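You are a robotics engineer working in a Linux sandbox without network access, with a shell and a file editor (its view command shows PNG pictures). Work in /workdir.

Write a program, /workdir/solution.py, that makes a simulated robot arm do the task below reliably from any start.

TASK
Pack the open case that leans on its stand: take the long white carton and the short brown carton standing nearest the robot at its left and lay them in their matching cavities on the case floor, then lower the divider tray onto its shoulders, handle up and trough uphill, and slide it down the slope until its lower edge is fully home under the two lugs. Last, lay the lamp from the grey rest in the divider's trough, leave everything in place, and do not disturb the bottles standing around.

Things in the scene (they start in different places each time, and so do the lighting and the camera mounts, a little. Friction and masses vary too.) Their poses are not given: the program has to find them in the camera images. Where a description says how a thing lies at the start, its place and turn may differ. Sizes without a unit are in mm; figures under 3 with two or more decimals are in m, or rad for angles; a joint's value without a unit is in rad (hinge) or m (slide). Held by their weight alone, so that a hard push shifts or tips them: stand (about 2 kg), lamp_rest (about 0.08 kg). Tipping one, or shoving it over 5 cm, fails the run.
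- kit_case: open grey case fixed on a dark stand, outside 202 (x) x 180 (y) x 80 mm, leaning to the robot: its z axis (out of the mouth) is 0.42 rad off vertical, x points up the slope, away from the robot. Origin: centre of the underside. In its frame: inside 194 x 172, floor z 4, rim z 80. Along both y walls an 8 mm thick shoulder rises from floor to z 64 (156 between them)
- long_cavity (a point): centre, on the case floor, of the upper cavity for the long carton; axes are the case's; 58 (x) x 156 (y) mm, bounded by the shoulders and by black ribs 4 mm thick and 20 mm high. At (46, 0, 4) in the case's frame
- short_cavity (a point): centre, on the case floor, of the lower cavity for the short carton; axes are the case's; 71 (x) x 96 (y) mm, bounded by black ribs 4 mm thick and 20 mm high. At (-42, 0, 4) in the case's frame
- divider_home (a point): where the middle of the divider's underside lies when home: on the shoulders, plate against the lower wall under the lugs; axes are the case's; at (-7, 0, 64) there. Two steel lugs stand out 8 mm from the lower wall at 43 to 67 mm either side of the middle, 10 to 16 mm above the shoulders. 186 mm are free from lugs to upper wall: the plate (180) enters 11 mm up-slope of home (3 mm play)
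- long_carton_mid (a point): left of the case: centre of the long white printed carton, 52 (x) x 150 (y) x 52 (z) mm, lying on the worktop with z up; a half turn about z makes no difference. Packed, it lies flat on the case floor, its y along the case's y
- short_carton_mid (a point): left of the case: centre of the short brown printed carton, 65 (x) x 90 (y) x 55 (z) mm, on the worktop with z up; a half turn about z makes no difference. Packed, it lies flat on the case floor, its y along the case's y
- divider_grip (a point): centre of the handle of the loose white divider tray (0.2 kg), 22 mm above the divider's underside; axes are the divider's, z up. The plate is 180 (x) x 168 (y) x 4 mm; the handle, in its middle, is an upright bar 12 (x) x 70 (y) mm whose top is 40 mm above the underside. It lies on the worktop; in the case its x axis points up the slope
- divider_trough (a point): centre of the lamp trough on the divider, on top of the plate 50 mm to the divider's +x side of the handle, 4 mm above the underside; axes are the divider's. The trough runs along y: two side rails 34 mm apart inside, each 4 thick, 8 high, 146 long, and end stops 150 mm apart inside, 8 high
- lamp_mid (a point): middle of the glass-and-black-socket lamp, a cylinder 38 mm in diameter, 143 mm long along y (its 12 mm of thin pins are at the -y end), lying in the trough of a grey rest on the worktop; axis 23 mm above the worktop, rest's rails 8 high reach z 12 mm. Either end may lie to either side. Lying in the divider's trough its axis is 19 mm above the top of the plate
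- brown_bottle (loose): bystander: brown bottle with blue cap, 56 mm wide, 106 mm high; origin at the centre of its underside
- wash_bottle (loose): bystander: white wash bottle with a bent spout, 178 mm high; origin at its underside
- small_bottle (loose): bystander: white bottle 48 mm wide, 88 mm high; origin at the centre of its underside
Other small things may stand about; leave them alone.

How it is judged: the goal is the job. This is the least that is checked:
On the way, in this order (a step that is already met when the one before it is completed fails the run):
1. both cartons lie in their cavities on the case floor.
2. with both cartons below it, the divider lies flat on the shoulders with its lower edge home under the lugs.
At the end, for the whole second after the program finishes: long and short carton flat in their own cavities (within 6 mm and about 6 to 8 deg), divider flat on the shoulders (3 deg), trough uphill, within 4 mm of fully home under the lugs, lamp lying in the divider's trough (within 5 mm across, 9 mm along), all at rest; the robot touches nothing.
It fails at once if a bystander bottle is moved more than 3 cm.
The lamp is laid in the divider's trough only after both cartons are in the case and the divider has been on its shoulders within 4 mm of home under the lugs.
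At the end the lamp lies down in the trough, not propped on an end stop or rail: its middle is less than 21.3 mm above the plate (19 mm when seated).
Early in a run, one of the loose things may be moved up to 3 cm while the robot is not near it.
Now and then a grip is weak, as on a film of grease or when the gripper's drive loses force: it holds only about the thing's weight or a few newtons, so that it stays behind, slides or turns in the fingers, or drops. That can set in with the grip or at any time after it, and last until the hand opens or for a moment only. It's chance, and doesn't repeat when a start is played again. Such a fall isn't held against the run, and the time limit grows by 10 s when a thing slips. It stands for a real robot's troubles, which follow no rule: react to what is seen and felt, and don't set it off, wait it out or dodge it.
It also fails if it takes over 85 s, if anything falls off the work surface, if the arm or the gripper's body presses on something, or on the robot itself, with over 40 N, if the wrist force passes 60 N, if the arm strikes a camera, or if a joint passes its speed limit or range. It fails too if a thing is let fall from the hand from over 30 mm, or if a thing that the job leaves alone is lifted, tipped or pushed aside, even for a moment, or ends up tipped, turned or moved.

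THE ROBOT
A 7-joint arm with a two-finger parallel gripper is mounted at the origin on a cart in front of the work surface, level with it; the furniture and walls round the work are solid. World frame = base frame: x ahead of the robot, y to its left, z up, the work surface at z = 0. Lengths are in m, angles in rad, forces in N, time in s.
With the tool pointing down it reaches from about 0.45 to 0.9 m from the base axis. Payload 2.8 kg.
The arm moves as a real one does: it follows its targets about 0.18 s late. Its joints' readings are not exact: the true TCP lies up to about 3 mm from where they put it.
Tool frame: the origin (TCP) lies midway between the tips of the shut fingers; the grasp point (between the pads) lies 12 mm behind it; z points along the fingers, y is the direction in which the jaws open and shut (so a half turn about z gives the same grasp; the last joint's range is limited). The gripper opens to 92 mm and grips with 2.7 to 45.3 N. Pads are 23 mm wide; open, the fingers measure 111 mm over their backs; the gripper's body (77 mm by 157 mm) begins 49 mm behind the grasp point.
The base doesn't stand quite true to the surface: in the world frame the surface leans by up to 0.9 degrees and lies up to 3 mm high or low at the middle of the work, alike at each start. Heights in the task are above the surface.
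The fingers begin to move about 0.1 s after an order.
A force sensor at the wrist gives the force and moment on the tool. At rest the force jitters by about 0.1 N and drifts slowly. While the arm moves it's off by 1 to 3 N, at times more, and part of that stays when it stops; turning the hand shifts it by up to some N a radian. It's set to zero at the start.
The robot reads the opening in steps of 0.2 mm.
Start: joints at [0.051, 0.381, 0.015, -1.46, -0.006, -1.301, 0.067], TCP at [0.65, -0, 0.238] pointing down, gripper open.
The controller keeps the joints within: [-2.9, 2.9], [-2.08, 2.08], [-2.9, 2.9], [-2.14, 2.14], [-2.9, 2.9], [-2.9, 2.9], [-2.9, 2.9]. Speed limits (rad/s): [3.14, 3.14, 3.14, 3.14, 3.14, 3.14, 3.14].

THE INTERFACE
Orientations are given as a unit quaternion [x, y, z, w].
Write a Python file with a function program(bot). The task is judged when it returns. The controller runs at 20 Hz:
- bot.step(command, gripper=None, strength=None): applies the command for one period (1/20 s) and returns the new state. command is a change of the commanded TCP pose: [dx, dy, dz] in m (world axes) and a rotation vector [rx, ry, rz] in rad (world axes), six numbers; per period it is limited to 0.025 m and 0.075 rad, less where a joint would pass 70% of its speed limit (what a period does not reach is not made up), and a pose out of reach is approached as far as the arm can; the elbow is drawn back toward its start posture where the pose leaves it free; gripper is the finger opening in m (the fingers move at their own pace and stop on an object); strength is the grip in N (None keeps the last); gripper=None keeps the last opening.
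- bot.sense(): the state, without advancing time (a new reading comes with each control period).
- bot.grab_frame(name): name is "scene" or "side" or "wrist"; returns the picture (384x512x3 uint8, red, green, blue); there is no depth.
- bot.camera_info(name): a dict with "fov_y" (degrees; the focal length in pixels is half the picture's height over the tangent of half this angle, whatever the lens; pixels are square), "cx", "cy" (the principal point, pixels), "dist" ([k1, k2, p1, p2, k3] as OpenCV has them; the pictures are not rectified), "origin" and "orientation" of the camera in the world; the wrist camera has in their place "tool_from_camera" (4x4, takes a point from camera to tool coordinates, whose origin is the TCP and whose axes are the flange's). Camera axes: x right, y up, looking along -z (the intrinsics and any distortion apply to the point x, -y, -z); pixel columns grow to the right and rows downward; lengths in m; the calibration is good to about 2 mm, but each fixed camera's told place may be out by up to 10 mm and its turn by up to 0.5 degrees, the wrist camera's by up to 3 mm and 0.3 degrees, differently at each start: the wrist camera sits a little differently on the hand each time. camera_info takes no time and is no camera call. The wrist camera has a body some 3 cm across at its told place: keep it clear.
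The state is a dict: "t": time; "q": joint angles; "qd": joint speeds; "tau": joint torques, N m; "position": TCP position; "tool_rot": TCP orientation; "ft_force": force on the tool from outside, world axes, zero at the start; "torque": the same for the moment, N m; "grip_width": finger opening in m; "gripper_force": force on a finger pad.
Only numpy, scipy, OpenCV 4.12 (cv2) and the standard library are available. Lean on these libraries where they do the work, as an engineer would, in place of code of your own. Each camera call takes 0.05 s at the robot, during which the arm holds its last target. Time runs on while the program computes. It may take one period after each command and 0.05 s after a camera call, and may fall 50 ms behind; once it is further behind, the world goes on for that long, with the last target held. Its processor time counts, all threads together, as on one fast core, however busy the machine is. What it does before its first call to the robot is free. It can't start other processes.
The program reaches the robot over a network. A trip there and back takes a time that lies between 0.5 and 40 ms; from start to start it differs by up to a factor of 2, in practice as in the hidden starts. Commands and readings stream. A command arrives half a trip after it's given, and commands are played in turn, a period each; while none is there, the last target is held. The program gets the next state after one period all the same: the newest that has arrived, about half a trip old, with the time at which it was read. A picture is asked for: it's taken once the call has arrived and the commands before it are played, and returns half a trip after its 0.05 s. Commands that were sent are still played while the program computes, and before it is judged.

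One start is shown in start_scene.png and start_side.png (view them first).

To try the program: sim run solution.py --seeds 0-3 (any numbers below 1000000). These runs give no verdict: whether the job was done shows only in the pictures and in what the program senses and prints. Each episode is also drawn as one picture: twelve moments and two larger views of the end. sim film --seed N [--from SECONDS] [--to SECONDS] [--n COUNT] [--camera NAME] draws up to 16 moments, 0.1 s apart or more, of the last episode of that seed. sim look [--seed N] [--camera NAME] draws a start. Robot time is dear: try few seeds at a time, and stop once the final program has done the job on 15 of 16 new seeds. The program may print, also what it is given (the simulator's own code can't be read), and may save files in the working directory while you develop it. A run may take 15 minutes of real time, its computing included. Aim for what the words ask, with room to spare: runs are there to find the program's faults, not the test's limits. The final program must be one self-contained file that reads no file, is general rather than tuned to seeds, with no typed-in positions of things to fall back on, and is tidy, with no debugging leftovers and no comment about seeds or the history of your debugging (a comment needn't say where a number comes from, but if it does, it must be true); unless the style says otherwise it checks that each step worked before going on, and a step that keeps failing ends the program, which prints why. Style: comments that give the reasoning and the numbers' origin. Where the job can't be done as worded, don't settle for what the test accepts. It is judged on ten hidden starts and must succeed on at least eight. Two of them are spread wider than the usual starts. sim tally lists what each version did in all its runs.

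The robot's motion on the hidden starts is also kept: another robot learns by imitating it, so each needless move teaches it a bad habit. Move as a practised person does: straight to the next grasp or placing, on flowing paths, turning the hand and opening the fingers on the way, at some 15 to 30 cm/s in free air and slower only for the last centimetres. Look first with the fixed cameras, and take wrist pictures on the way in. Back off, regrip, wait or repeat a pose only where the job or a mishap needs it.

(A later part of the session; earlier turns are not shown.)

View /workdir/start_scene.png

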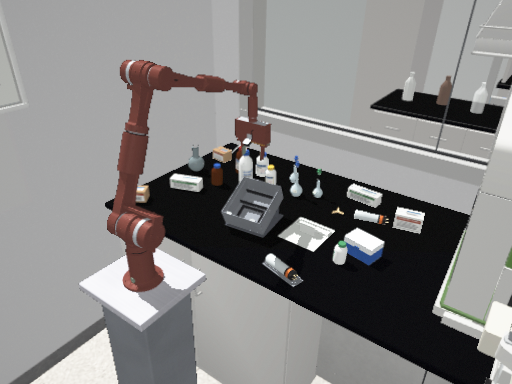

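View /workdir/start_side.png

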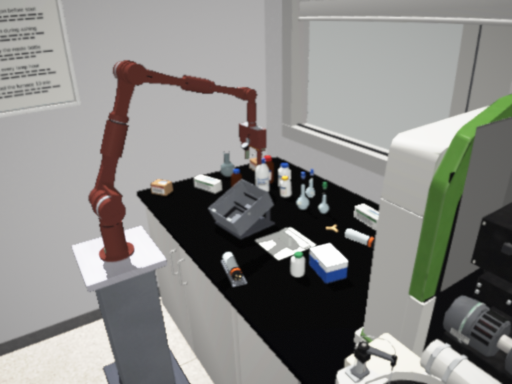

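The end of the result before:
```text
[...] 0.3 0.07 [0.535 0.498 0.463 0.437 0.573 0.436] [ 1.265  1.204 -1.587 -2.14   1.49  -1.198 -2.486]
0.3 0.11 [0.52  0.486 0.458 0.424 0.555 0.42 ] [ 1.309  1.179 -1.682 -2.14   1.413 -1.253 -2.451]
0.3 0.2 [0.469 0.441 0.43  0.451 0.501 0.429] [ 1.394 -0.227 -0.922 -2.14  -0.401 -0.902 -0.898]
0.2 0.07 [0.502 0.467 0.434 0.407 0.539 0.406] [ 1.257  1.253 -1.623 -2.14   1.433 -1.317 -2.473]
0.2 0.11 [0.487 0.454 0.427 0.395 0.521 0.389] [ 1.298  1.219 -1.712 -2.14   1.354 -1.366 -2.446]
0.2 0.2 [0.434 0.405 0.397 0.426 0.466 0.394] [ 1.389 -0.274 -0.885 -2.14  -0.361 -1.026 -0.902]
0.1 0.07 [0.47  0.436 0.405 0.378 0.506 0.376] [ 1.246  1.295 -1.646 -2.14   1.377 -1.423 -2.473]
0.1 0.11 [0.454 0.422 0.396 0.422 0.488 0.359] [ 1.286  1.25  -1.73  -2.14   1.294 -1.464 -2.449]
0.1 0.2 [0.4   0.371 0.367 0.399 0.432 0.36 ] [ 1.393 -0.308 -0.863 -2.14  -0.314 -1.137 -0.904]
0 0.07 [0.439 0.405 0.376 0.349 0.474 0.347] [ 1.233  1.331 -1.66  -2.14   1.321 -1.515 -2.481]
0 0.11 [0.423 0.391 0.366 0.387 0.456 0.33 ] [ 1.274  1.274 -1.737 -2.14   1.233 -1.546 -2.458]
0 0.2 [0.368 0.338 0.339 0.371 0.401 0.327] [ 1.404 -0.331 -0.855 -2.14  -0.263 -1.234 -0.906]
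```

```bash
cd /workdir; cat > probe3.py <<'E'
import numpy as np, cv2, pickle, time, os
from scipy.spatial.transform import Rotation as Ro
np.set_printoptions(precision=3,suppress=True,linewidth=200)
def program(bot):
    s=bot.sense(); st={'p':s['position'].copy(),'R':Ro.from_quat(s['tool_rot'])};log=[]
    def go(p,yaw,tilt,T,pr=5):
        R=Ro.from_euler('y',-tilt)*Ro.from_euler('z',yaw)*Ro.from_euler('x',np.pi)
        p0=st['p'].copy();R0=st['R'];rv=(R*R0.inv()).as_rotvec();n=int(T*20)
        for i in range(1,n+1):
            u=i/n;u=u*u*(3-2*u)
            pn=p0+u*(np.array(p)-p0);Rn=Ro.from_rotvec(rv*u)*R0
            d=np.r_[pn-st['p'],(Rn*st['R'].inv()).as_rotvec()]
            s=bot.step(d);st['p']=pn;st['R']=Rn;log.append((d,s))
            if i%pr==0: print(round(s['t'],2),pn,s['q'],((s['position']-pn)*1e3).round(1),np.degrees((Ro.from_quat(s['tool_rot'])*Rn.inv()).as_rotvec()).round(1),s['ft_force'].round(1))
    h=np.pi/2
    go([.53,.13,.24],h,.42,1.8,12)
    go([.53,.13,.08],h,.42,1.5)
    go([.53,.13,.08],h,.42,1)
    go([.48,.1,.08],h,.42,1.5)
    go([.48,.1,.08],h,.42,1)
    go([.44,.1,.08],h,.42,1.5)
    go([.44,.1,.08],h,.42,1)
    go([.42,.1,.2],h,.42,1.5)
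    go([.5,.1,.25],h,0,1.5)
    go([.5,.1,.25],h,0,1.5)
    pickle.dump(log,open('d/lim.pkl','wb'))
E
sim run probe3.py --seeds 0-0
```

```text
seed 0: ran (15.11 s)
  peaks (forces smoothed over 0.04 s; joint_speed as a share of its limit): {'wrist_N': 0.6, 'joint_speed': 0.49}
  printed:
    0.59 [0.619 0.034 0.238] [ 0.087  0.316  0.033 -1.551 -0.06  -1.231 -0.077] [ 13.7 -17.3   1.1] [  2.1   2.3 -10.7] [-0.7  0.3 -1. ]
    1.19 [0.561 0.097 0.239] [ 0.207  0.111  0.078 -1.832 -0.19  -0.988 -0.552] [ 16.4 -18.4   1.5] [  2.8   2.8 -13. ] [-0.5  0.2 -0.4]
    1.79 [0.53 0.13 0.24] [ 0.316 -0.038  0.077 -2.02  -0.224 -0.797 -0.993] [ 2.8 -3.3  1.9] [ 0.7  0.7 -3.1] [-1.3 -0.1 -0.7]
    2.04 [0.53  0.13  0.228] [ 0.338 -0.047  0.061 -2.036 -0.226 -0.772 -1.037] [-0.2 -0.1 12.1] [ 0.1 -0.2 -0.1] [-0.8 -0.1 -0.6]
    2.29 [0.53  0.13  0.199] [ 0.351 -0.029  0.04  -2.06  -0.239 -0.73  -1.026] [ 0.8 -4.  24.1] [ 0.  -0.3 -0.3] [-0.9 -0.  -0. ]
    2.54 [0.53 0.13 0.16] [ 0.388  0.012  0.009 -2.098 -0.264 -0.655 -0.995] [ 0.5 -1.5 29.6] [-0.  -0.2 -0. ] [-1.8 -0.6 -0.1]
    2.79 [0.53  0.13  0.121] [ 0.513  0.081 -0.116 -2.125 -0.28  -0.561 -0.968] [-0.1  1.8 29. ] [ 0.1 -0.1  0.4] [-0.8 -0.2 -0.8]
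    3.04 [0.53  0.13  0.092] [ 0.692  0.172 -0.307 -2.131 -0.233 -0.466 -0.99 ] [-0.6  2.1 21.6] [ 0.1 -0.   0.4] [-0.8 -0.2  0. ]
    3.29 [0.53 0.13 0.08] [ 0.793  0.244 -0.419 -2.133 -0.156 -0.399 -1.042] [-0.8  2.2  8.6] [-0.  -0.   0.4] [-1.  -0.4 -0.6]
    3.54 [0.53 0.13 0.08] [ 0.816  0.266 -0.45  -2.133 -0.125 -0.379 -1.064] [-0.1  0.   1.8] [-0.  -0.2  0.2] [-1.2 -0.2 -0.6]
    3.79 [0.53 0.13 0.08] [ 0.818  0.267 -0.453 -2.133 -0.122 -0.377 -1.066] [ 0.2 -1.   1.4] [-0.  -0.2  0.1] [-1.2 -0.4 -0.5]
    4.04 [0.53 0.13 0.08] [ 0.818  0.268 -0.454 -2.133 -0.122 -0.377 -1.066] [ 0.2 -1.1  1.3] [-0.  -0.2  0. ] [-1.2 -0.3 -0.5]
    4.29 [0.53 0.13 0.08] [ 0.818  0.268 -0.454 -2.133 -0.122 -0.377 -1.066] [ 0.2 -1.2  1.3] [-0.  -0.2  0. ] [-1.3 -0.3 -0.6]
    4.54 [0.526 0.128 0.08 ] [ 0.827  0.269 -0.464 -2.133 -0.114 -0.377 -1.073] [3.2 0.7 1.3] [-0.  -0.2  0. ] [-1.  -0.2 -0.4]
    4.79 [0.517 0.122 0.08 ] [ 0.895  0.281 -0.539 -2.133 -0.051 -0.374 -1.126] [7.1 3.1 1.4] [ 0.  -0.2  0. ] [-1.1 -0.5 -0.7]
    5.04 [0.505 0.115 0.08 ] [ 1.018  0.309 -0.676 -2.133  0.082 -0.372 -1.238] [9.3 4.5 1.3] [ 0.  -0.2  0.1] [-0.8 -0.8 -0.5]
    5.29 [0.493 0.108 0.08 ] [ 1.158  0.357 -0.839 -2.133  0.277 -0.379 -1.406] [9.7 4.7 1.2] [ 0.  -0.2  0.1] [-0.6 -0.7 -0.6]
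    5.54 [0.484 0.102 0.08 ] [ 1.275  0.424 -0.99  -2.133  0.503 -0.404 -1.602] [7.5 3.3 1.1] [-0.  -0.2  0.1] [-0.8 -0.6 -0.4]
    5.79 [0.48 0.1  0.08] [ 1.345  0.49  -1.097 -2.133  0.688 -0.44  -1.764] [3.5 1.  1.4] [-0.1 -0.2  0.1] [-0.8 -0.7 -0.3]
    6.04 [0.48 0.1  0.08] [ 1.364  0.514 -1.131 -2.134  0.751 -0.456 -1.819] [ 1.1 -0.3  1.7] [-0.  -0.3  0.1] [-0.7 -0.4 -0.5]
    6.29 [0.48 0.1  0.08] [ 1.365  0.516 -1.134 -2.135  0.757 -0.458 -1.824] [ 0.5 -0.9  1.6] [ 0.  -0.2  0.1] [-0.8 -0.4 -0.7]
    6.54 [0.48 0.1  0.08] [ 1.365  0.516 -1.135 -2.135  0.757 -0.459 -1.825] [ 0.4 -1.   1.5] [ 0.  -0.2  0. ] [-0.7 -0.2 -0.6]
    6.79 [0.48 0.1  0.08] [ 1.365  0.516 -1.135 -2.135  0.757 -0.459 -1.825] [ 0.3 -1.   1.4] [-0.  -0.2  0. ] [-0.7 -0.2 -0.6]
    7.04 [0.477 0.1   0.08 ] [ 1.37   0.522 -1.142 -2.135  0.772 -0.463 -1.836] [ 2.7 -1.   1.5] [ 0.  -0.2  0. ] [-0.8 -0.3 -0.6]
    7.29 [0.47 0.1  0.08] [ 1.402  0.578 -1.201 -2.135  0.885 -0.503 -1.928] [ 5.4 -1.3  1.1] [-0.  -0.1  0. ] [-0.8 -0.5 -0.8]
    7.54 [0.46 0.1  0.08] [ 1.442  0.763 -1.344 -2.135  1.158 -0.661 -2.138] [ 4.3 -3.8 -1. ] [-0.   0.6 -0.4] [-0.6  0.4 -0.5]
    7.79 [0.45 0.1  0.08] [ 1.43   1.072 -1.519 -2.135  1.443 -0.95  -2.319] [ 8.  -3.3 -0.5] [-0.3  0.7 -0.6] [-0.6  0.1 -0.6]
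    8.04 [0.443 0.1   0.08 ] [ 1.424  1.158 -1.572 -2.135  1.503 -1.043 -2.346] [13.9  0.2  3.1] [-0.2  0.6 -0.2] [-0.8 -0.3 -0.5]
    8.29 [0.44 0.1  0.08] [ 1.426  1.171 -1.585 -2.135  1.506 -1.062 -2.344] [15.2  1.3  5.4] [-0.2  0.7 -0.3] [-0.9 -0.5 -0.3]
    8.54 [0.44 0.1  0.08] [ 1.428  1.173 -1.587 -2.135  1.503 -1.062 -2.34 ] [14.6  1.4  5.8] [-0.3  0.7 -0.3] [-0.8 -0.5 -0.3]
    8.79 [0.44 0.1  0.08] [ 1.429  1.17  -1.587 -2.135  1.501 -1.06  -2.34 ] [14.7  1.4  6.4] [-0.3  0.6 -0.3] [-0.8 -0.5 -0.4]
    9.04 [0.44 0.1  0.08] [ 1.429  1.169 -1.587 -2.135  1.501 -1.06  -2.34 ] [14.7  1.5  6.7] [-0.2  0.6 -0.3] [-1.  -0.5 -0.3]
    9.29 [0.44 0.1  0.08] [ 1.429  1.168 -1.586 -2.135  1.501 -1.06  -2.34 ] [14.6  1.7  6.3] [-0.2  0.7 -0.3] [-0.9 -0.6 -0.3]
    9.54 [0.439 0.1   0.089] [ 1.431  1.168 -1.586 -2.135  1.497 -1.061 -2.337] [15.1  1.9 -2.7] [-0.2  0.8 -0.3] [-0.7 -0.6 -1. ]
    9.79 [0.435 0.1   0.111] [ 1.441  1.161 -1.616 -2.134  1.471 -1.08  -2.322] [ 14.2  -0.4 -12.5] [-0.2  1.  -0.5] [-1.4 -0.5 -0.7]
    10.04 [0.43 0.1  0.14] [ 1.458  1.15  -1.669 -2.117  1.425 -1.116 -2.295] [ 17.    1.  -15.9] [-0.2  0.8 -0.4] [-1.1  0.2 -0.8]
    10.29 [0.425 0.1   0.169] [ 1.476  1.137 -1.731 -2.096  1.373 -1.16  -2.266] [ 17.6   1.5 -15.4] [-0.2  0.7 -0.3] [-0.8 -0.7 -0.3]
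    10.54 [0.421 0.1   0.191] [ 1.49   1.125 -1.786 -2.074  1.326 -1.202 -2.24 ] [ 16.9   1.6 -10.3] [-0.2  0.7 -0.3] [-0.5 -0.8 -0.1]
    10.79 [0.42 0.1  0.2 ] [ 1.498  1.116 -1.823 -2.058  1.296 -1.231 -2.224] [15.2  1.5 -0.3] [-0.2  0.7 -0.3] [-1.6 -0.9 -0. ]
    11.04 [0.426 0.1   0.204] [ 1.497  1.111 -1.833 -2.046  1.281 -1.246 -2.217] [9.1 2.3 2.4] [-0.2 -0.7 -0.2] [-1.  -0.6 -0.6]
    11.29 [0.441 0.1   0.213] [ 1.452  1.095 -1.818 -1.993  1.243 -1.286 -2.199] [ 3.2  1.8 -0.1] [-0.2 -2.7 -0.3] [-1.8 -0.8 -0.7]
    11.54 [0.46  0.1   0.225] [ 1.38   1.05  -1.77  -1.897  1.161 -1.343 -2.153] [ 0.1  1.5 -2.7] [-0.3 -3.6 -0.3] [-0.9 -0.8 -0.9]
    11.79 [0.479 0.1   0.237] [ 1.305  0.96  -1.674 -1.78   1.03  -1.384 -2.069] [-0.   1.2 -3.1] [-0.3 -3.5 -0.3] [-1.1 -0.7 -0.4]
    12.04 [0.494 0.1   0.246] [ 1.225  0.87  -1.556 -1.669  0.899 -1.426 -1.979] [ 3.4  0.9 -1. ] [-0.3 -2.5 -0.3] [-1.2 -0.6 -0.5]
    12.29 [0.5  0.1  0.25] [ 1.156  0.795 -1.444 -1.593  0.791 -1.453 -1.903] [10.6 -1.6  3.4] [-0.3 -0.6 -0.6] [-1.2 -0.4 -0.2]
    12.54 [0.5  0.1  0.25] [ 1.134  0.725 -1.359 -1.574  0.706 -1.433 -1.839] [15.3 -2.   6.1] [-0.4  0.4 -0.6] [-0.8 -0.3 -0.1]
    12.79 [0.5  0.1  0.25] [ 1.13   0.659 -1.289 -1.574  0.632 -1.403 -1.781] [16.1  0.1  7.2] [-0.3  0.5 -0.3] [-0.7 -0.  -0.1]
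    13.04 [0.5  0.1  0.25] [ 1.124  0.598 -1.22  -1.582  0.563 -1.379 -1.728] [13.9  2.7  6.2] [-0.3  0.8 -0. ] [-0.8 -0.8  0.1]
    13.29 [0.5  0.1  0.25] [ 1.106  0.544 -1.154 -1.59   0.5   -1.356 -1.678] [14.1  1.7  5.8] [-0.3  0.7 -0.2] [-0.9 -0.8 -0.1]
    13.54 [0.5  0.1  0.25] [ 1.083  0.496 -1.089 -1.596  0.443 -1.338 -1.634] [14.3  1.4  5.7] [-0.3  0.7 -0.2] [-1.3 -0.6  0. ]
    13.79 [0.5  0.1  0.25] [ 1.056  0.452 -1.025 -1.603  0.391 -1.325 -1.593] [14.3  1.4  5.7] [-0.3  0.7 -0.2] [-1.3 -0.7 -0.1]
seed 0 drawn, picture: /workdir/pics/film_17_0.png
1 run
```

```bash
cd /workdir; cat > probe4.py <<'E'
import numpy as np, cv2, pickle, time, os
from scipy.spatial.transform import Rotation as Ro
np.set_printoptions(precision=4,suppress=True,linewidth=200)
def program(bot):
    s=bot.sense(); st={'p':s['position'].copy(),'R':Ro.from_quat(s['tool_rot'])};log=[]
    def step(d):
        s=bot.step(d,0.0);st['p']=st['p']+d[:3];st['R']=Ro.from_rotvec(d[3:])*st['R'];log.append((st['p'],s));return s
    def go(p,T):
        R=Ro.from_euler('z',np.pi/2)*Ro.from_euler('x',np.pi)
        p0=st['p'].copy();R0=st['R'];rv=(R*R0.inv()).as_rotvec();n=int(T*20)
        for i in range(1,n+1):
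            u=i/n;u=u*u*(3-2*u)
            step(np.r_[p0+u*(np.array(p)-p0)-st['p'],(Ro.from_rotvec(rv*u)*R0*st['R'].inv()).as_rotvec()])
    for k,(x,y,h) in enumerate([(.48,.12,.24),(.32,.42,.12),(.58,.42,.24),(.72,-.32,.24),(.3,-.42,.12)]):
        go([x,y,st['p'][2]],2 if k in(0,3,4) else 1.2);go([x,y,.012],1.3)
        for i in range(6): s=step(np.zeros(6))
        f0=s['ft_force'];r=[]
        for i in range(80):
            s=step(np.array([0,0,-.0004,0,0,0]));r.append((st['p'][2],s['position'][2],(s['ft_force']-f0)[2]))
            if r[-1][2]>3:break
        for i in range(5):
            s=step(np.zeros(6));r.append((st['p'][2],s['position'][2],(s['ft_force']-f0)[2]))
        print(s['position'],s['q']);print(np.array(r[-10:]).T*[[1e3],[1e3],[1]])
        go([x,y,h if k!=0 else .12],1)
    pickle.dump(log,open('d/touch.pkl','wb'))
E
sim run probe4.py --seeds 0-0
cat > lag.py <<'E'
import pickle,numpy as np
from scipy.optimize import least_squares
L=pickle.load(open('d/touch.pkl','rb'));C=np.array([l[0] for l in L]);P=np.array([l[1]['position'] for l in L]);print(np.diff([l[1]['t'] for l in L])[:20])
ok=P[:,2]>.02
def f(x):
    t=np.arange(len(C));D=np.stack([np.interp(t-x[0],t,C[:,k]) for k in range(3)],1);y=D[0].copy();o=[]
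    for d in D: y=y+(d-y)*x[1];o.append(y)
    return (P-np.array(o)-x[2:])[ok].ravel()
r=least_squares(f,[1.5,.5,0,0,0]);print(r.x,r.fun.std(),np.abs(r.fun).max())
E
python3 lag.py
```

```text
seed 0: ran (29.96 s)
  peaks (forces smoothed over 0.04 s; joint_speed as a share of its limit): {'wrist_N': 12.53, 'joint_speed': 0.31}
  printed:
    [0.4803 0.119  0.005 ] [ 0.339   0.3696 -0.0149 -2.057   0.0066 -0.7119 -1.2518]
    [[ 3.6     3.2     2.8     2.4     2.      2.      2.      2.      2.      2.    ]
     [ 6.4667  6.0776  5.6846  5.2901  5.064   5.033   5.0116  4.9984  4.9941  4.9908]
     [ 0.0373  0.1026  0.1306 -0.0599  3.8172  6.5048  8.4091  9.6023 10.0996 10.359 ]]
    [0.3203 0.419  0.0057] [ 0.9887  0.4146  0.0099 -1.9819 -0.0103 -0.7441 -0.5674]
    [[ 4.      3.6     3.2     2.8     2.4     2.4     2.4     2.4     2.4     2.4   ]
     [ 6.8853  6.4898  6.0925  5.8515  5.7968  5.7682  5.7391  5.7299  5.7266  5.7255]
     [ 0.2055  0.2493  0.2419  1.3703  4.0278  6.2736  8.5501  9.4403  9.7765 10.0013]]
    [0.5803 0.419  0.0028] [ 0.6674  0.7107  0.0235 -1.48   -0.0216 -0.9482 -0.8742]
    [[ 1.2     0.8     0.4     0.     -0.4    -0.4    -0.4    -0.4    -0.4    -0.4   ]
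     [ 4.1046  3.7071  3.3069  2.9258  2.9126  2.894   2.8688  2.8565  2.8475  2.8436]
     [ 0.1497  0.0453  0.097   2.5587  3.0677  4.1072  5.5005  6.401   6.9904  7.3316]]
    [ 0.7149 -0.2923  0.0047] [-0.3524  0.8071  0.0276 -1.2982 -0.0223 -1.0336 -1.8918]
    [[ 2.8     2.4     2.      1.6     1.2     1.2     1.2     1.2     1.2     1.2   ]
     [ 5.7057  5.3025  4.9049  4.8273  4.8009  4.772   4.7381  4.717   4.7022  4.6867]
     [-0.0965 -0.1866 -0.0433  2.2956  3.311   5.0306  6.5692  7.5824  8.5585  9.444 ]]
    [ 0.2949 -0.3923  0.01  ] [-0.7227  0.3797 -0.1411 -2.04    0.0833 -0.7251 -2.4877]
    [[ 8.4     8.      7.6     7.2     6.8     6.8     6.8     6.8     6.8     6.8   ]
     [11.363  10.9464 10.5311 10.1209 10.0474  9.9995  9.9731  9.9589  9.9562  9.9525]
     [ 0.3658  0.169  -0.1057  0.5184  4.3557  7.895  10.0315 11.0005 11.5628 11.6802]]
seed 0 drawn, picture: /workdir/pics/film_18_0.png
1 run
[0.05 0.05 0.05 0.05 0.05 0.05 0.05 0.05 0.05 0.05 0.05 0.05 0.05 0.05
 0.05 0.05 0.05 0.05 0.05 0.05]
[ 1.67644149e+00  3.02463974e-01 -1.66678650e-03  9.60020372e-03
  1.74907365e-03] 0.007974400901266655 0.021485730731785266
```

```bash
cd /workdir; cat > v4.py <<'E'
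from vis import *
import pickle
o=[];o2=[]
for i in range(4):
    info,log,pics=pickle.load(open(f'd/sv{i}.pkl','rb'))
    p={p[1]:p for p in pics if p[0]=='wrist'}
    v=View(p['half'][2],info['wrist'],tool_pose(p['half'][3]))
    r=v.rgb.astype(int);m=(r[...,0]>120)&(r[...,2]<r[...,0]*.3)&(r[...,1]>r[...,0]*.3);m[290:]=0
    c=v.on_plane(np.argwhere(m).mean(0)[::-1],.035)
    X,Y=np.meshgrid(np.arange(-.05,.05,.00025),np.arange(.14,-.06,-.00025))
    im=sample(v.rgb,v.project(np.dstack([X+c[0],Y+c[1],X*0+.031])));im[::40,:10]=(0,255,0);o.append(im)
    o2.append(p['div'][2])
sv('a',np.hstack(o));sv('b',np.vstack([np.hstack(o2[:2]),np.hstack(o2[2:])]))
E
python3 v4.py
```

View /workdir/pics/a.png

View /workdir/pics/b.png

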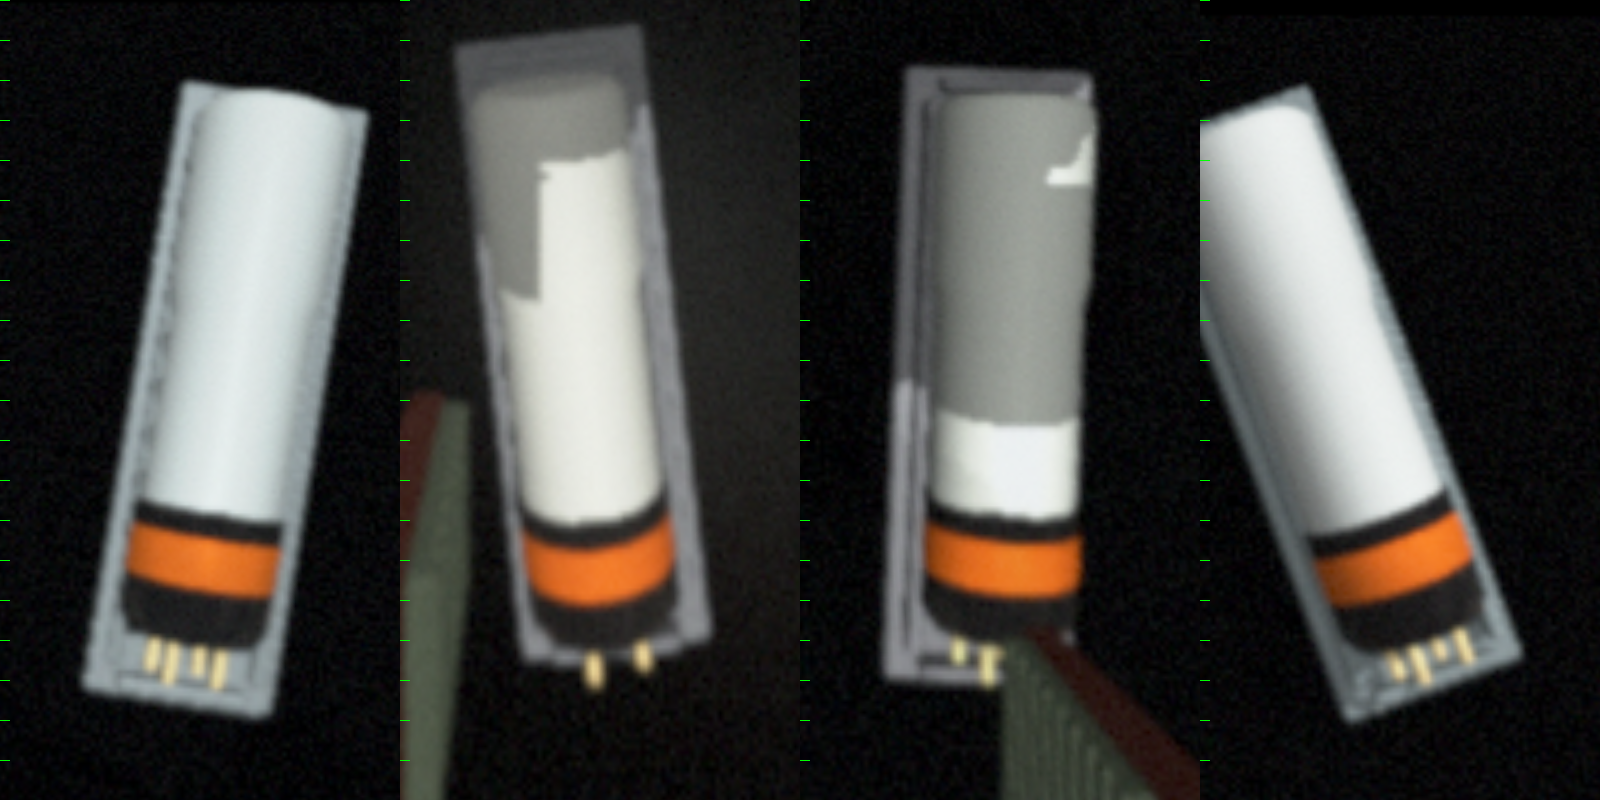

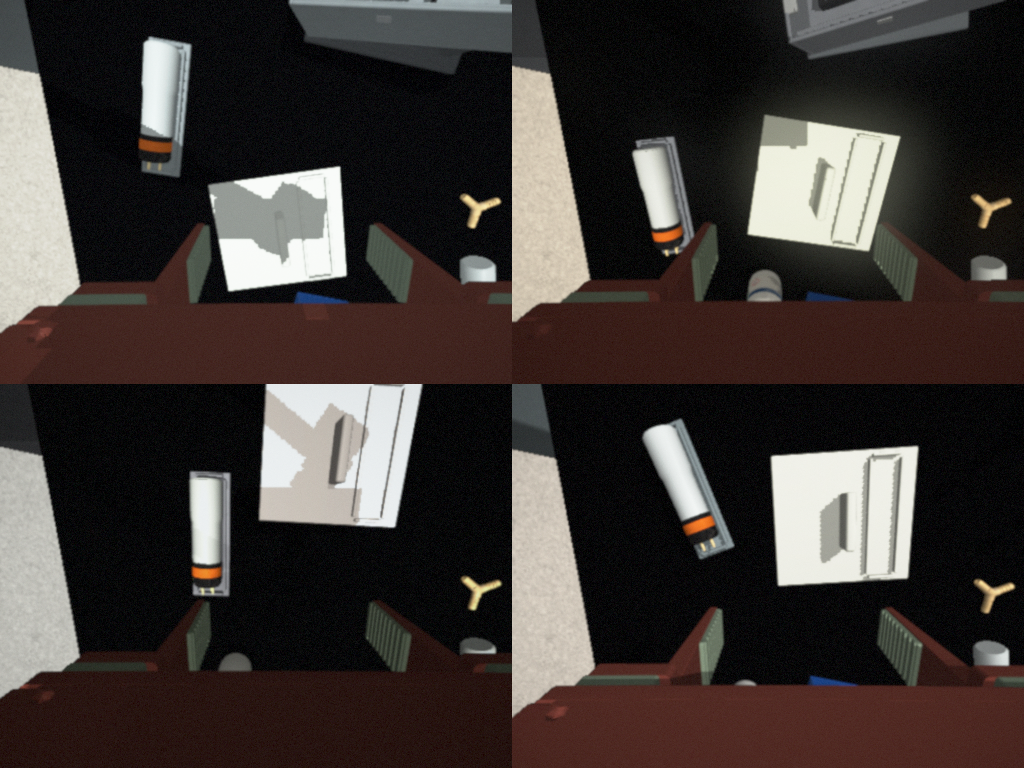

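```bash
cd /workdir; cat > v5.py <<'E'
from vis import *
import pickle
np.set_printoptions(precision=2,suppress=True,linewidth=200)
o=[]
for i in (0,3):
  info,log,pics=pickle.load(open(f'd/sv{i}.pkl','rb'))
  p={p[1]:p for p in pics if p[0]=='wrist'}
  v=View(p['half'][2],info['wrist'],np.eye(4))
  Y,Z=np.meshgrid(np.arange(-.1,.1,.000125),np.arange(.01,-.08,-.000125))
  im=sample((255*(v.rgb/255)**.6).astype('u1'),v.project(np.dstack([Y*0+.0115,Y,Z])));im[::80]=(0,255,0);im[:,::80]=(0,255,0);o.append(im)
sv('a',np.vstack(o))
# timing / consistency
exec(open('t1.py').read().split('o=[]')[0])
import kin2
off=np.array([0.04957044,0.3808876,0.01766156,-1.46255125,-0.00307525,-1.29834051,0.06762724])-[0.051,0.381,0.015,-1.46,-0.006,-1.301,0.067]
def tp(s,k): p,R=kin2.fk(s['q']-k*off);return frame(p,R)
for i,(x,y,yaw) in enumerate([(.669,-.082,-.2),(.6385,-.052,.173),(.655,.12,-.1),(.49,.09,-.2)]):
  info,log,pics=pickle.load(open(f'd/sv{i}.pkl','rb'));print('seed',i)
  for n,tag,im,a,b in pics:
    if n!='wrist' or tag[:4] not in('star','case','div_'):continue
    out=[]
    for k,back in ((0,0),(0,.025),(0,.05),(1,.025)):
        u=1-back/(b['t']-a['t']);A,B=tp(a,k),tp(b,k)
        Tt=frame(A[:3,3]+u*(B[:3,3]-A[:3,3]),Rot.from_rotvec(u*rotvec(B[:3,:3]@A[:3,:3].T)).as_matrix()@A[:3,:3])
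        w=View(im,info['wrist'],Tt);hand_mask(w)
        if not out:
            try: s=search(w,.057,x+np.arange(-.03,.03,.002),y+np.arange(-.03,.03,.002),yaw+np.arange(-.06,.07,.02))
            except Exception: break
            T=frame((s[1],s[2],.057),turn('z',s[3])@turn('y',-.41));Tc=inv(w.T)@T
        T,*q=fit([w],C,w.T@Tc,[.02,.02,.01,.02,.02,.1],(4,3,2,2));out.append(T[:3,3]*1e3)
    if out: print(tag.ljust(8),*out,np.degrees(Rot.from_matrix(T[:3,:3]).as_euler('ZYX')),np.array(q))
E
python3 v5.py
```

View /workdir/pics/a.png

```text
seed 0
start    [668.884 -82.253  57.53 ] [668.884 -82.255  57.529] [668.884 -82.256  57.529] [669.134 -84.419  59.162] [-11.3   -23.544  -0.265] [  0.89  446.      0.495]
case_mv  [681.375 -82.874  59.567] [679.751 -76.474  57.7  ] [678.365 -70.055  55.581] [680.597 -78.236  59.587] [-11.47  -23.945  -0.759] [  0.729 133.      0.48 ]
case_mv  [682.143 -76.376  56.731] [680.992 -73.084  55.591] [679.878 -69.828  54.409] [681.712 -74.964  57.269] [-11.177 -24.     -0.507] [  0.744 262.      0.493]
case     [678.097 -68.879  58.085] [678.095 -68.866  58.079] [678.097 -68.854  58.071] [678.681 -70.701  59.693] [-11.372 -23.696  -0.592] [  0.892 323.      0.458]
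case2    [678.316 -68.741  58.693] [678.315 -68.832  58.698] [678.315 -68.924  58.702] [678.575 -70.791  59.871] [-11.267 -23.334  -0.294] [  0.944 463.      0.444]
div_mv   [679.93  -82.306  53.55 ] [679.892 -76.201  56.41 ] [679.838 -70.095  59.299] [679.664 -78.071  57.297] [-11.168 -23.083  -0.421] [  0.937 523.      0.398]
div_mv   [682.17  -78.538  54.486] [681.919 -74.455  56.343] [681.686 -70.353  58.141] [681.079 -76.051  56.973] [-11.14  -23.624  -0.584] [  0.676 182.      0.456]
seed 1
start    [638.296 -52.213  57.494] [638.296 -52.212  57.492] [638.296 -52.211  57.491] [638.536 -54.375  59.021] [ 10.052 -23.238  -0.241] [  0.875 367.      0.4  ]
case_mv  [640.5 -72.   57. ] [638.65  -66.45   55.293] [636.787 -60.901  53.603] [639.754 -68.185  57.543] [ 13.387 -23.014  -0.056] [0 0 9]
case_mv  [637.926 -65.502  60.217] [636.286 -59.314  58.662] [634.633 -53.083  57.107] [637.107 -61.064  60.449] [  9.739 -23.646  -0.239] [  0.903 134.      0.276]
case_mv  [637.644 -61.157  59.736] [636.569 -57.921  58.808] [635.493 -54.686  57.884] [637.241 -59.715  60.453] [ 10.006 -23.841  -0.26 ] [  0.94  285.      0.306]
case     [635.679 -53.247  57.36 ] [635.676 -53.236  57.355] [635.674 -53.226  57.351] [636.26  -55.102  58.911] [ 10.074 -23.528   0.171] [  0.903 349.      0.436]
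case2    [636.372 -53.411  58.299] [636.372 -53.495  58.3  ] [636.373 -53.58   58.302] [636.64  -55.461  59.435] [ 10.049 -23.753   0.192] [  0.824 490.      0.359]
div_mv   [637.756 -69.023  53.009] [637.704 -62.945  55.511] [637.656 -56.883  58.004] [637.459 -64.822  56.381] [ 10.032 -22.882  -0.091] [  0.976 510.      0.341]
div_mv   [639.626 -62.717  54.794] [639.408 -58.559  56.356] [639.195 -54.404  57.872] [638.568 -60.233  56.932] [ 10.137 -23.514   0.305] [  0.921 190.      0.375]
seed 2
start    [645.27  122.14   54.788] [645.271 122.141  54.788] [645.271 122.141  54.788] [645.438 119.906  55.722] [ -5.037 -23.593  -0.233] [  0.752 419.      0.414]
case_mv  [662.839 100.87   59.797] [660.911 106.451  58.065] [659.004 111.983  56.071] [662.019 104.744  59.787] [ -5.452 -23.983   0.502] [  0.649 296.      0.352]
case_mv  [664.08   99.341  60.876] [662.195 105.53   59.105] [660.302 111.72   57.373] [663.002 103.726  60.552] [ -5.53  -24.24    0.227] [  0.94  449.      0.417]
case_mv  [663.163 105.369  59.356] [662.048 108.766  58.325] [660.921 112.149  57.306] [662.726 106.922  59.57 ] [ -5.434 -23.944   0.288] [  0.928 512.      0.369]
case     [660.973 113.156  57.517] [660.97  113.168  57.512] [660.968 113.181  57.506] [661.567 111.307  58.641] [ -5.365 -23.738   0.241] [  0.916 512.      0.384]
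case2    [662.019 112.98   58.498] [662.047 112.89   58.501] [662.075 112.8    58.504] [662.292 110.955  59.242] [ -5.258 -23.739   0.546] [  0.893 383.      0.492]
div_mv   [664.13   99.4    52.702] [664.106 105.476  55.485] [664.059 111.538  58.299] [663.775 103.57   55.897] [ -5.469 -23.643   0.037] [  0.555 200.      0.451]
seed 3
start    [506.228  98.417  56.458] [506.228  98.416  56.457] [506.228  98.415  56.457] [506.414  96.2    57.373] [-12.24  -23.494  -0.106] [ 0.943 35.     0.333]
case_mv  [512.014  86.019  58.7  ] [510.152  91.502  58.023] [508.259  97.139  57.469] [511.239  89.81   59.712] [-11.208 -23.618  -0.292] [  0.707 283.      0.456]
case_mv  [513.243  84.623  59.317] [511.34   90.745  58.82 ] [509.431  96.918  58.401] [512.15   88.99   60.219] [-11.21  -23.691  -0.811] [  0.729 425.      0.457]
case_mv  [512.028  91.008  59.17 ] [510.937  94.023  58.9  ] [509.85   97.048  58.636] [511.616  92.199  60.102] [-11.152 -23.846  -0.154] [  0.987 477.      0.393]
case     [509.743  98.086  58.914] [509.741  98.099  58.912] [509.738  98.113  58.909] [510.346  96.256  60.011] [-11.101 -23.578  -0.203] [  0.994 512.      0.338]
case2    [510.337  97.732  59.692] [510.361  97.665  59.692] [510.384  97.599  59.692] [510.635  95.73   60.462] [-11.081 -23.342   0.106] [  0.949 356.      0.35 ]
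div_mv   [509.679  82.238  61.934] [509.56   88.282  63.176] [509.562  94.498  64.18 ] [509.314  86.558  63.735] [-11.067 -23.327   0.978] [  0.576 198.      0.463]
```

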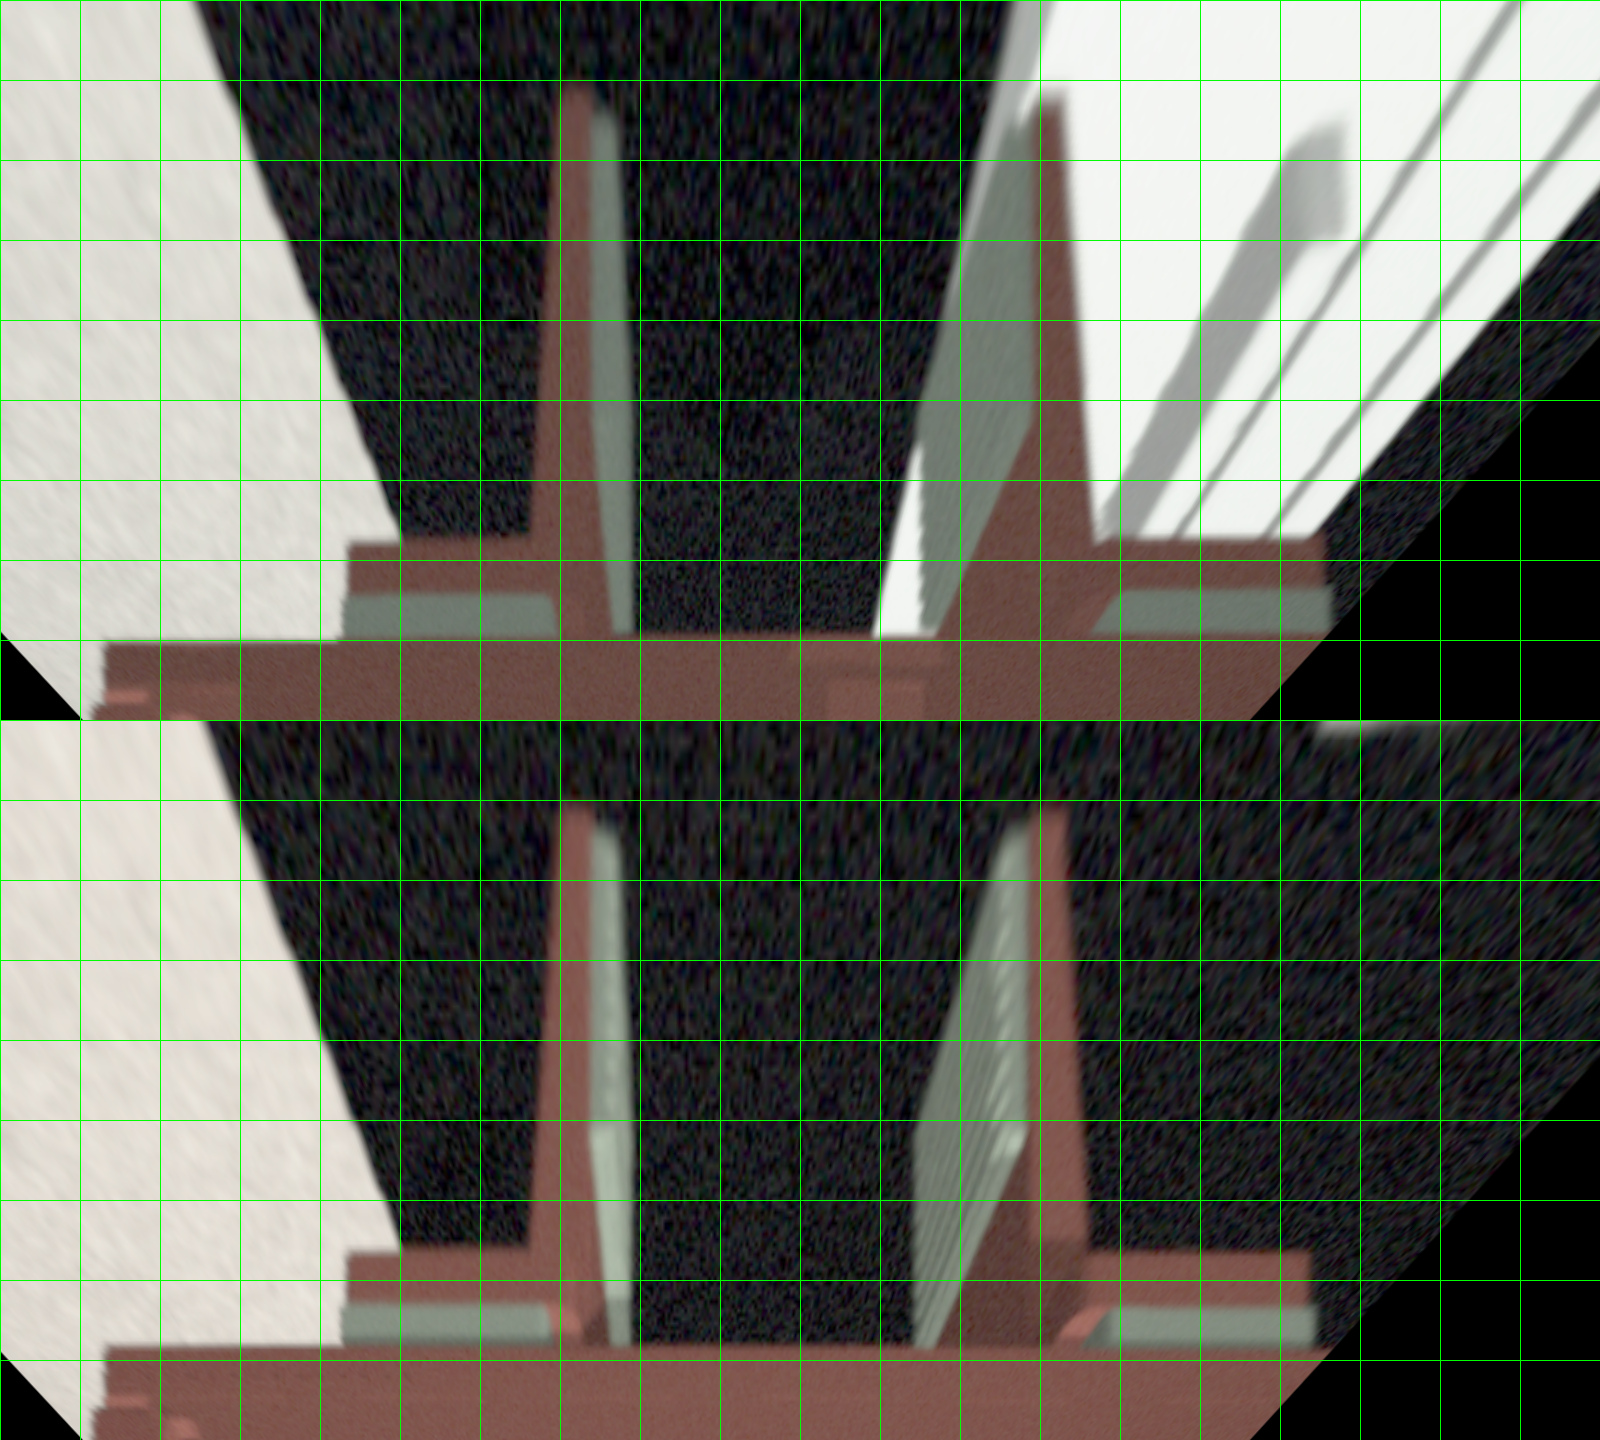

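```bash
cd /workdir; cat > probe5.py <<'E'
exec(open('probe2.py').read().split("    h=np.pi/2")[0]+'''
    go([.72,.16,.26],0,0,1,'a')
    go([.62,.2,.26],0,0,.8,'b')
    go([.66,.12,.26],np.pi/2,0,1.5,'c')
    go([.62,.2,.24],np.pi/2,0,.8,'d')
    pickle.dump((info,log,pics),open('d/sp.pkl','wb'))
''')
E
python3 - <<'E'
s=open('/workdir/probe2.py').read().split("    h=np.pi/2")[0]+'''
    go([.72,.16,.26],0,0,1,'a')
    go([.62,.2,.26],0,0,.8,'b')
    go([.66,.12,.26],np.pi/2,0,1.5,'c')
    go([.62,.2,.24],np.pi/2,0,.8,'d')
    pickle.dump((info,log,pics),open('d/sp.pkl','wb'))
'''
open('/workdir/probe5.py','w').write(s)
E
sim run probe5.py --seeds 7-7; python3 - <<'E'
from vis import *
import pickle
info,log,pics=pickle.load(open('d/sp.pkl','rb'));w=[p[2] for p in pics if p[0]=='wrist'][1:]
sv('a',cv2.resize(np.vstack([np.hstack(w[:2]),np.hstack(w[2:])]),None,fx=2,fy=2))
E
```

View /workdir/pics/a.png

```text
seed 7: ran (7.93 s)
  peaks (forces smoothed over 0.04 s; joint_speed as a share of its limit): {'wrist_N': 1.11, 'joint_speed': 0.5}
seed 7 drawn, picture: /workdir/pics/film_19_7.png
1 run
```

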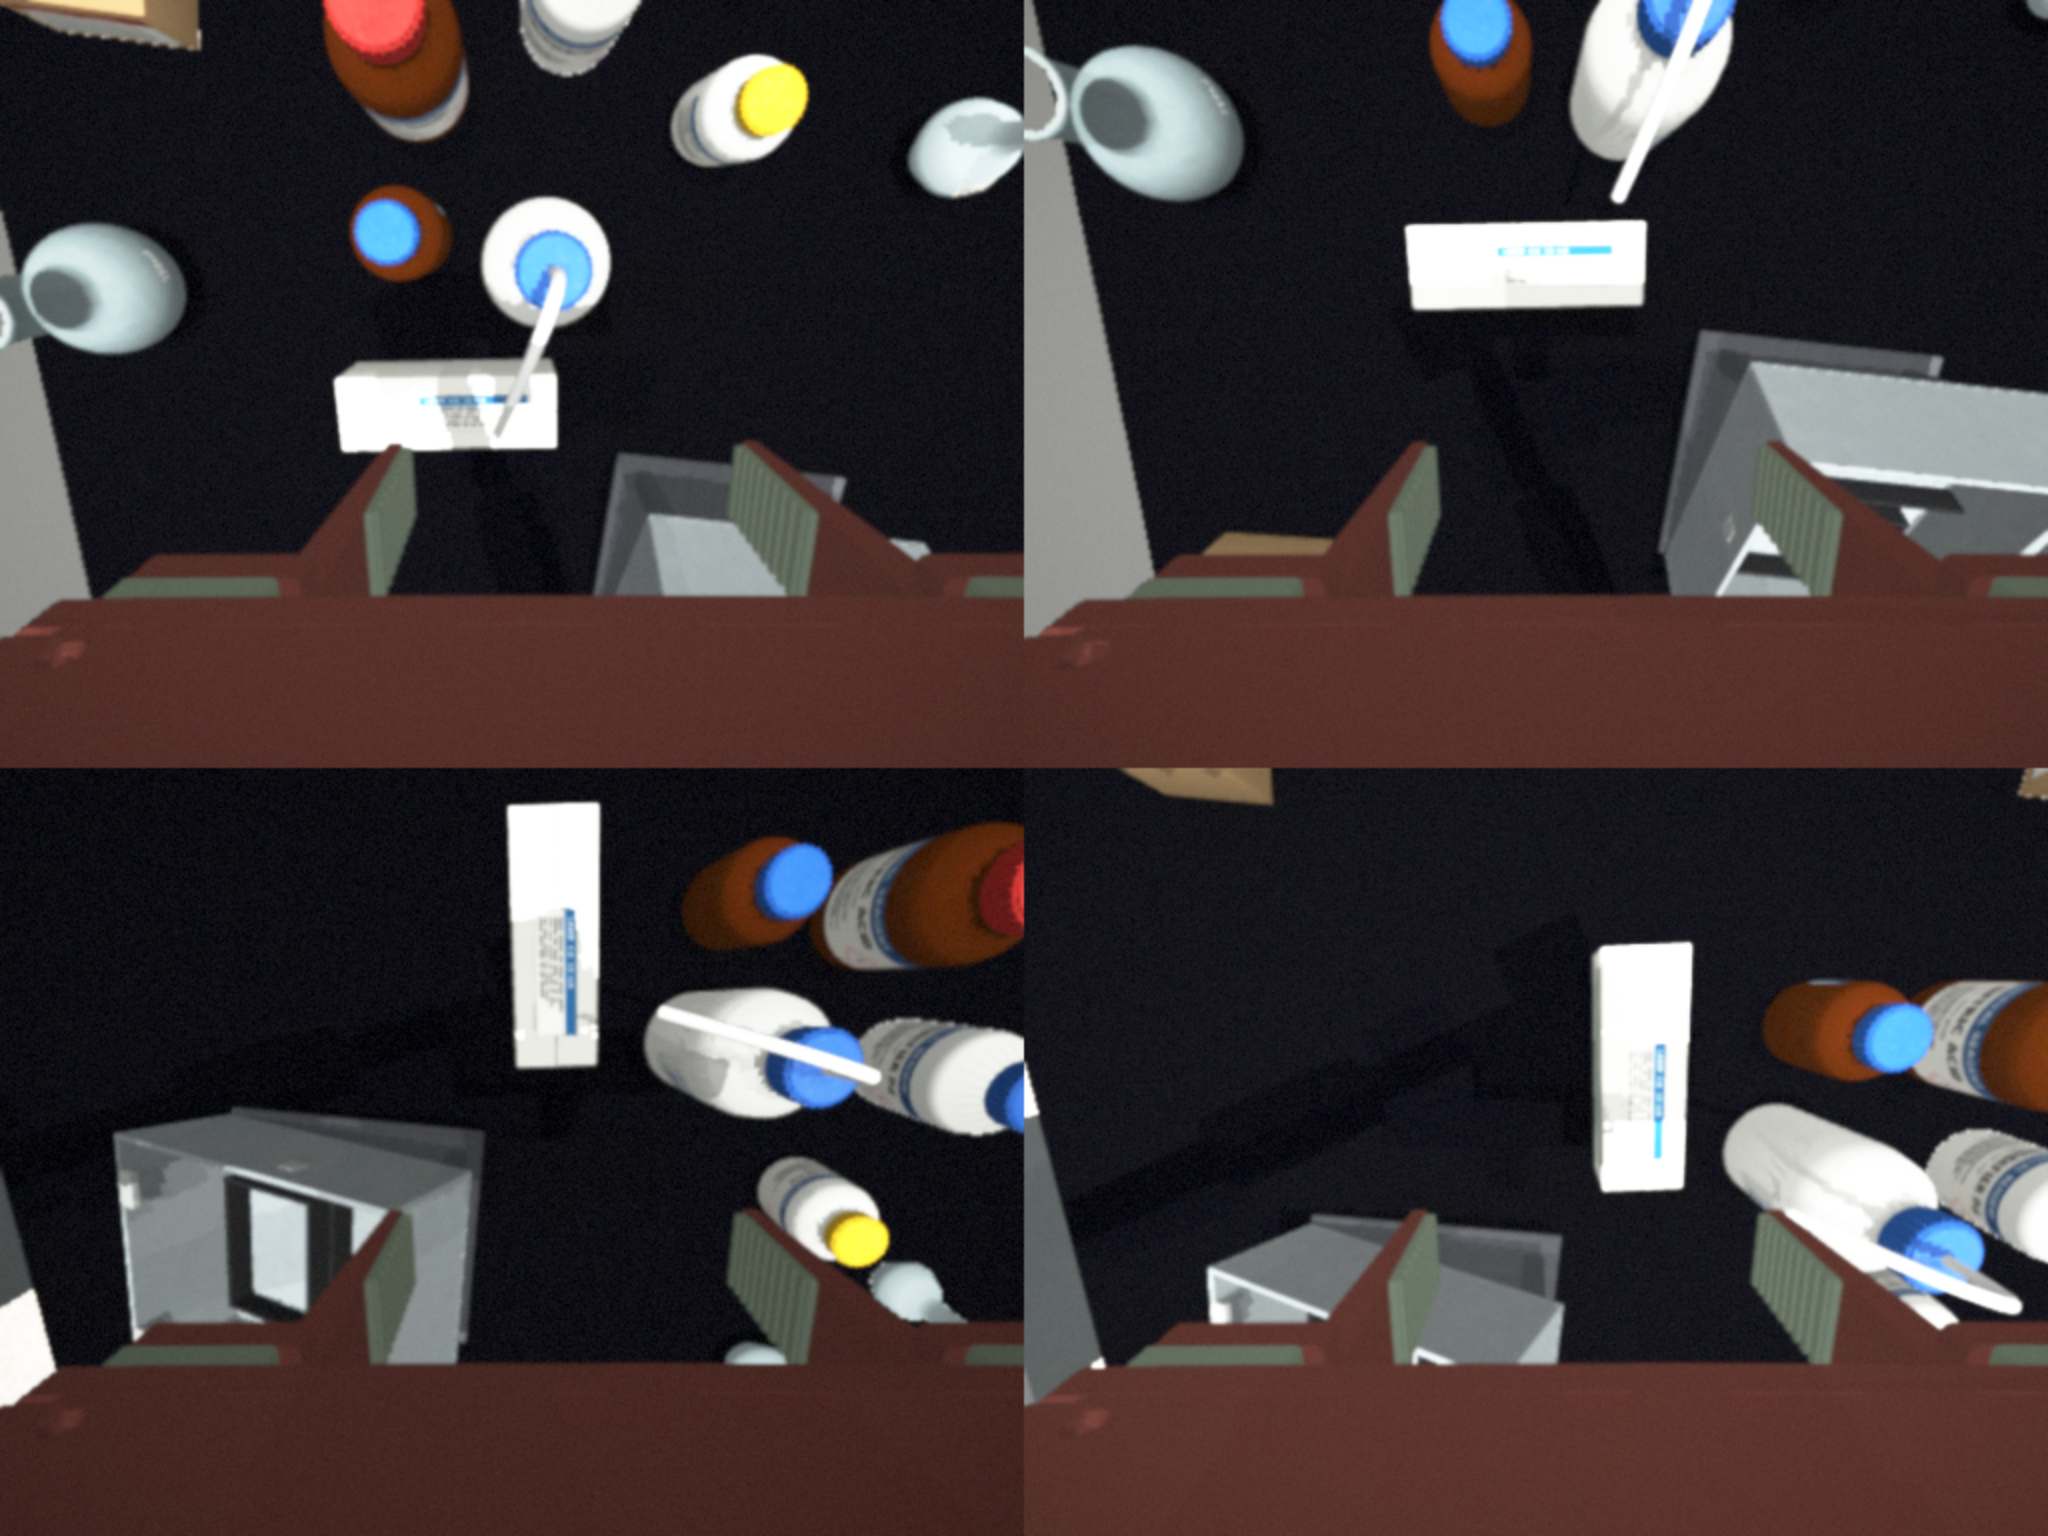

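```bash
cd /workdir; cat > tri.py <<'E'
from vis import *
import pickle
from scipy.optimize import least_squares
info,log,pics=pickle.load(open('d/sp.pkl','rb'));V=[View(p[2],info['wrist'],tool_pose(p[4])) for p in pics if p[0]=='wrist'][1:]
def tri(d):
    r=least_squares(lambda P:np.concatenate([V[k].project(P)-(np.array(u)-[1024*(k%2),768*(k//2)])/2 for k,u in d.items()]),[.7,.2,.1]);print(r.x.round(4),r.fun.round(1))
tri({0:(497,435),1:(1618,198),2:(660,1012),3:(1785,1213)})
tri({0:(560,280),2:(878,1077),3:(2018,1305)})
tri({0:(553,270),2:(826,1068),3:(1945,1255)})
tri({0:(387,231),1:(1476,22),2:(802,875),3:(1900,1038)})
tri({0:(336,378),1:(1406,226),2:(599,803),3:(1692,943)})
tri({0:(557,448),1:(1646,285),2:(517,1067),3:(1603,1191)})
E
python3 tri.py
```

```text
[0.7035 0.184  0.1831] [-0.5  0.2 -0.5  0.3  0.4  1.4  0.1 -0.5]
[0.7744 0.1607 0.2147] [-1.5  0.2  0.5  2.1 -0.3 -0.6]
[0.7759 0.1605 0.1778] [-1.1 -0.5 -0.5  0.4  0.   0.7]
[0.7907 0.2469 0.1055] [-2.   0.6 -1.5 -1.2 -1.5  3.1  0.6 -0.1]
[0.6946 0.2991 0.0533] [-1.1 -0.1 -0.2 -0.3 -0.3  0.7 -0.1  0.4]
[0.6482 0.1461 0.0539] [-0.4 -3.3 -1.4  7.   2.   1.5  2.3  0.3]
```

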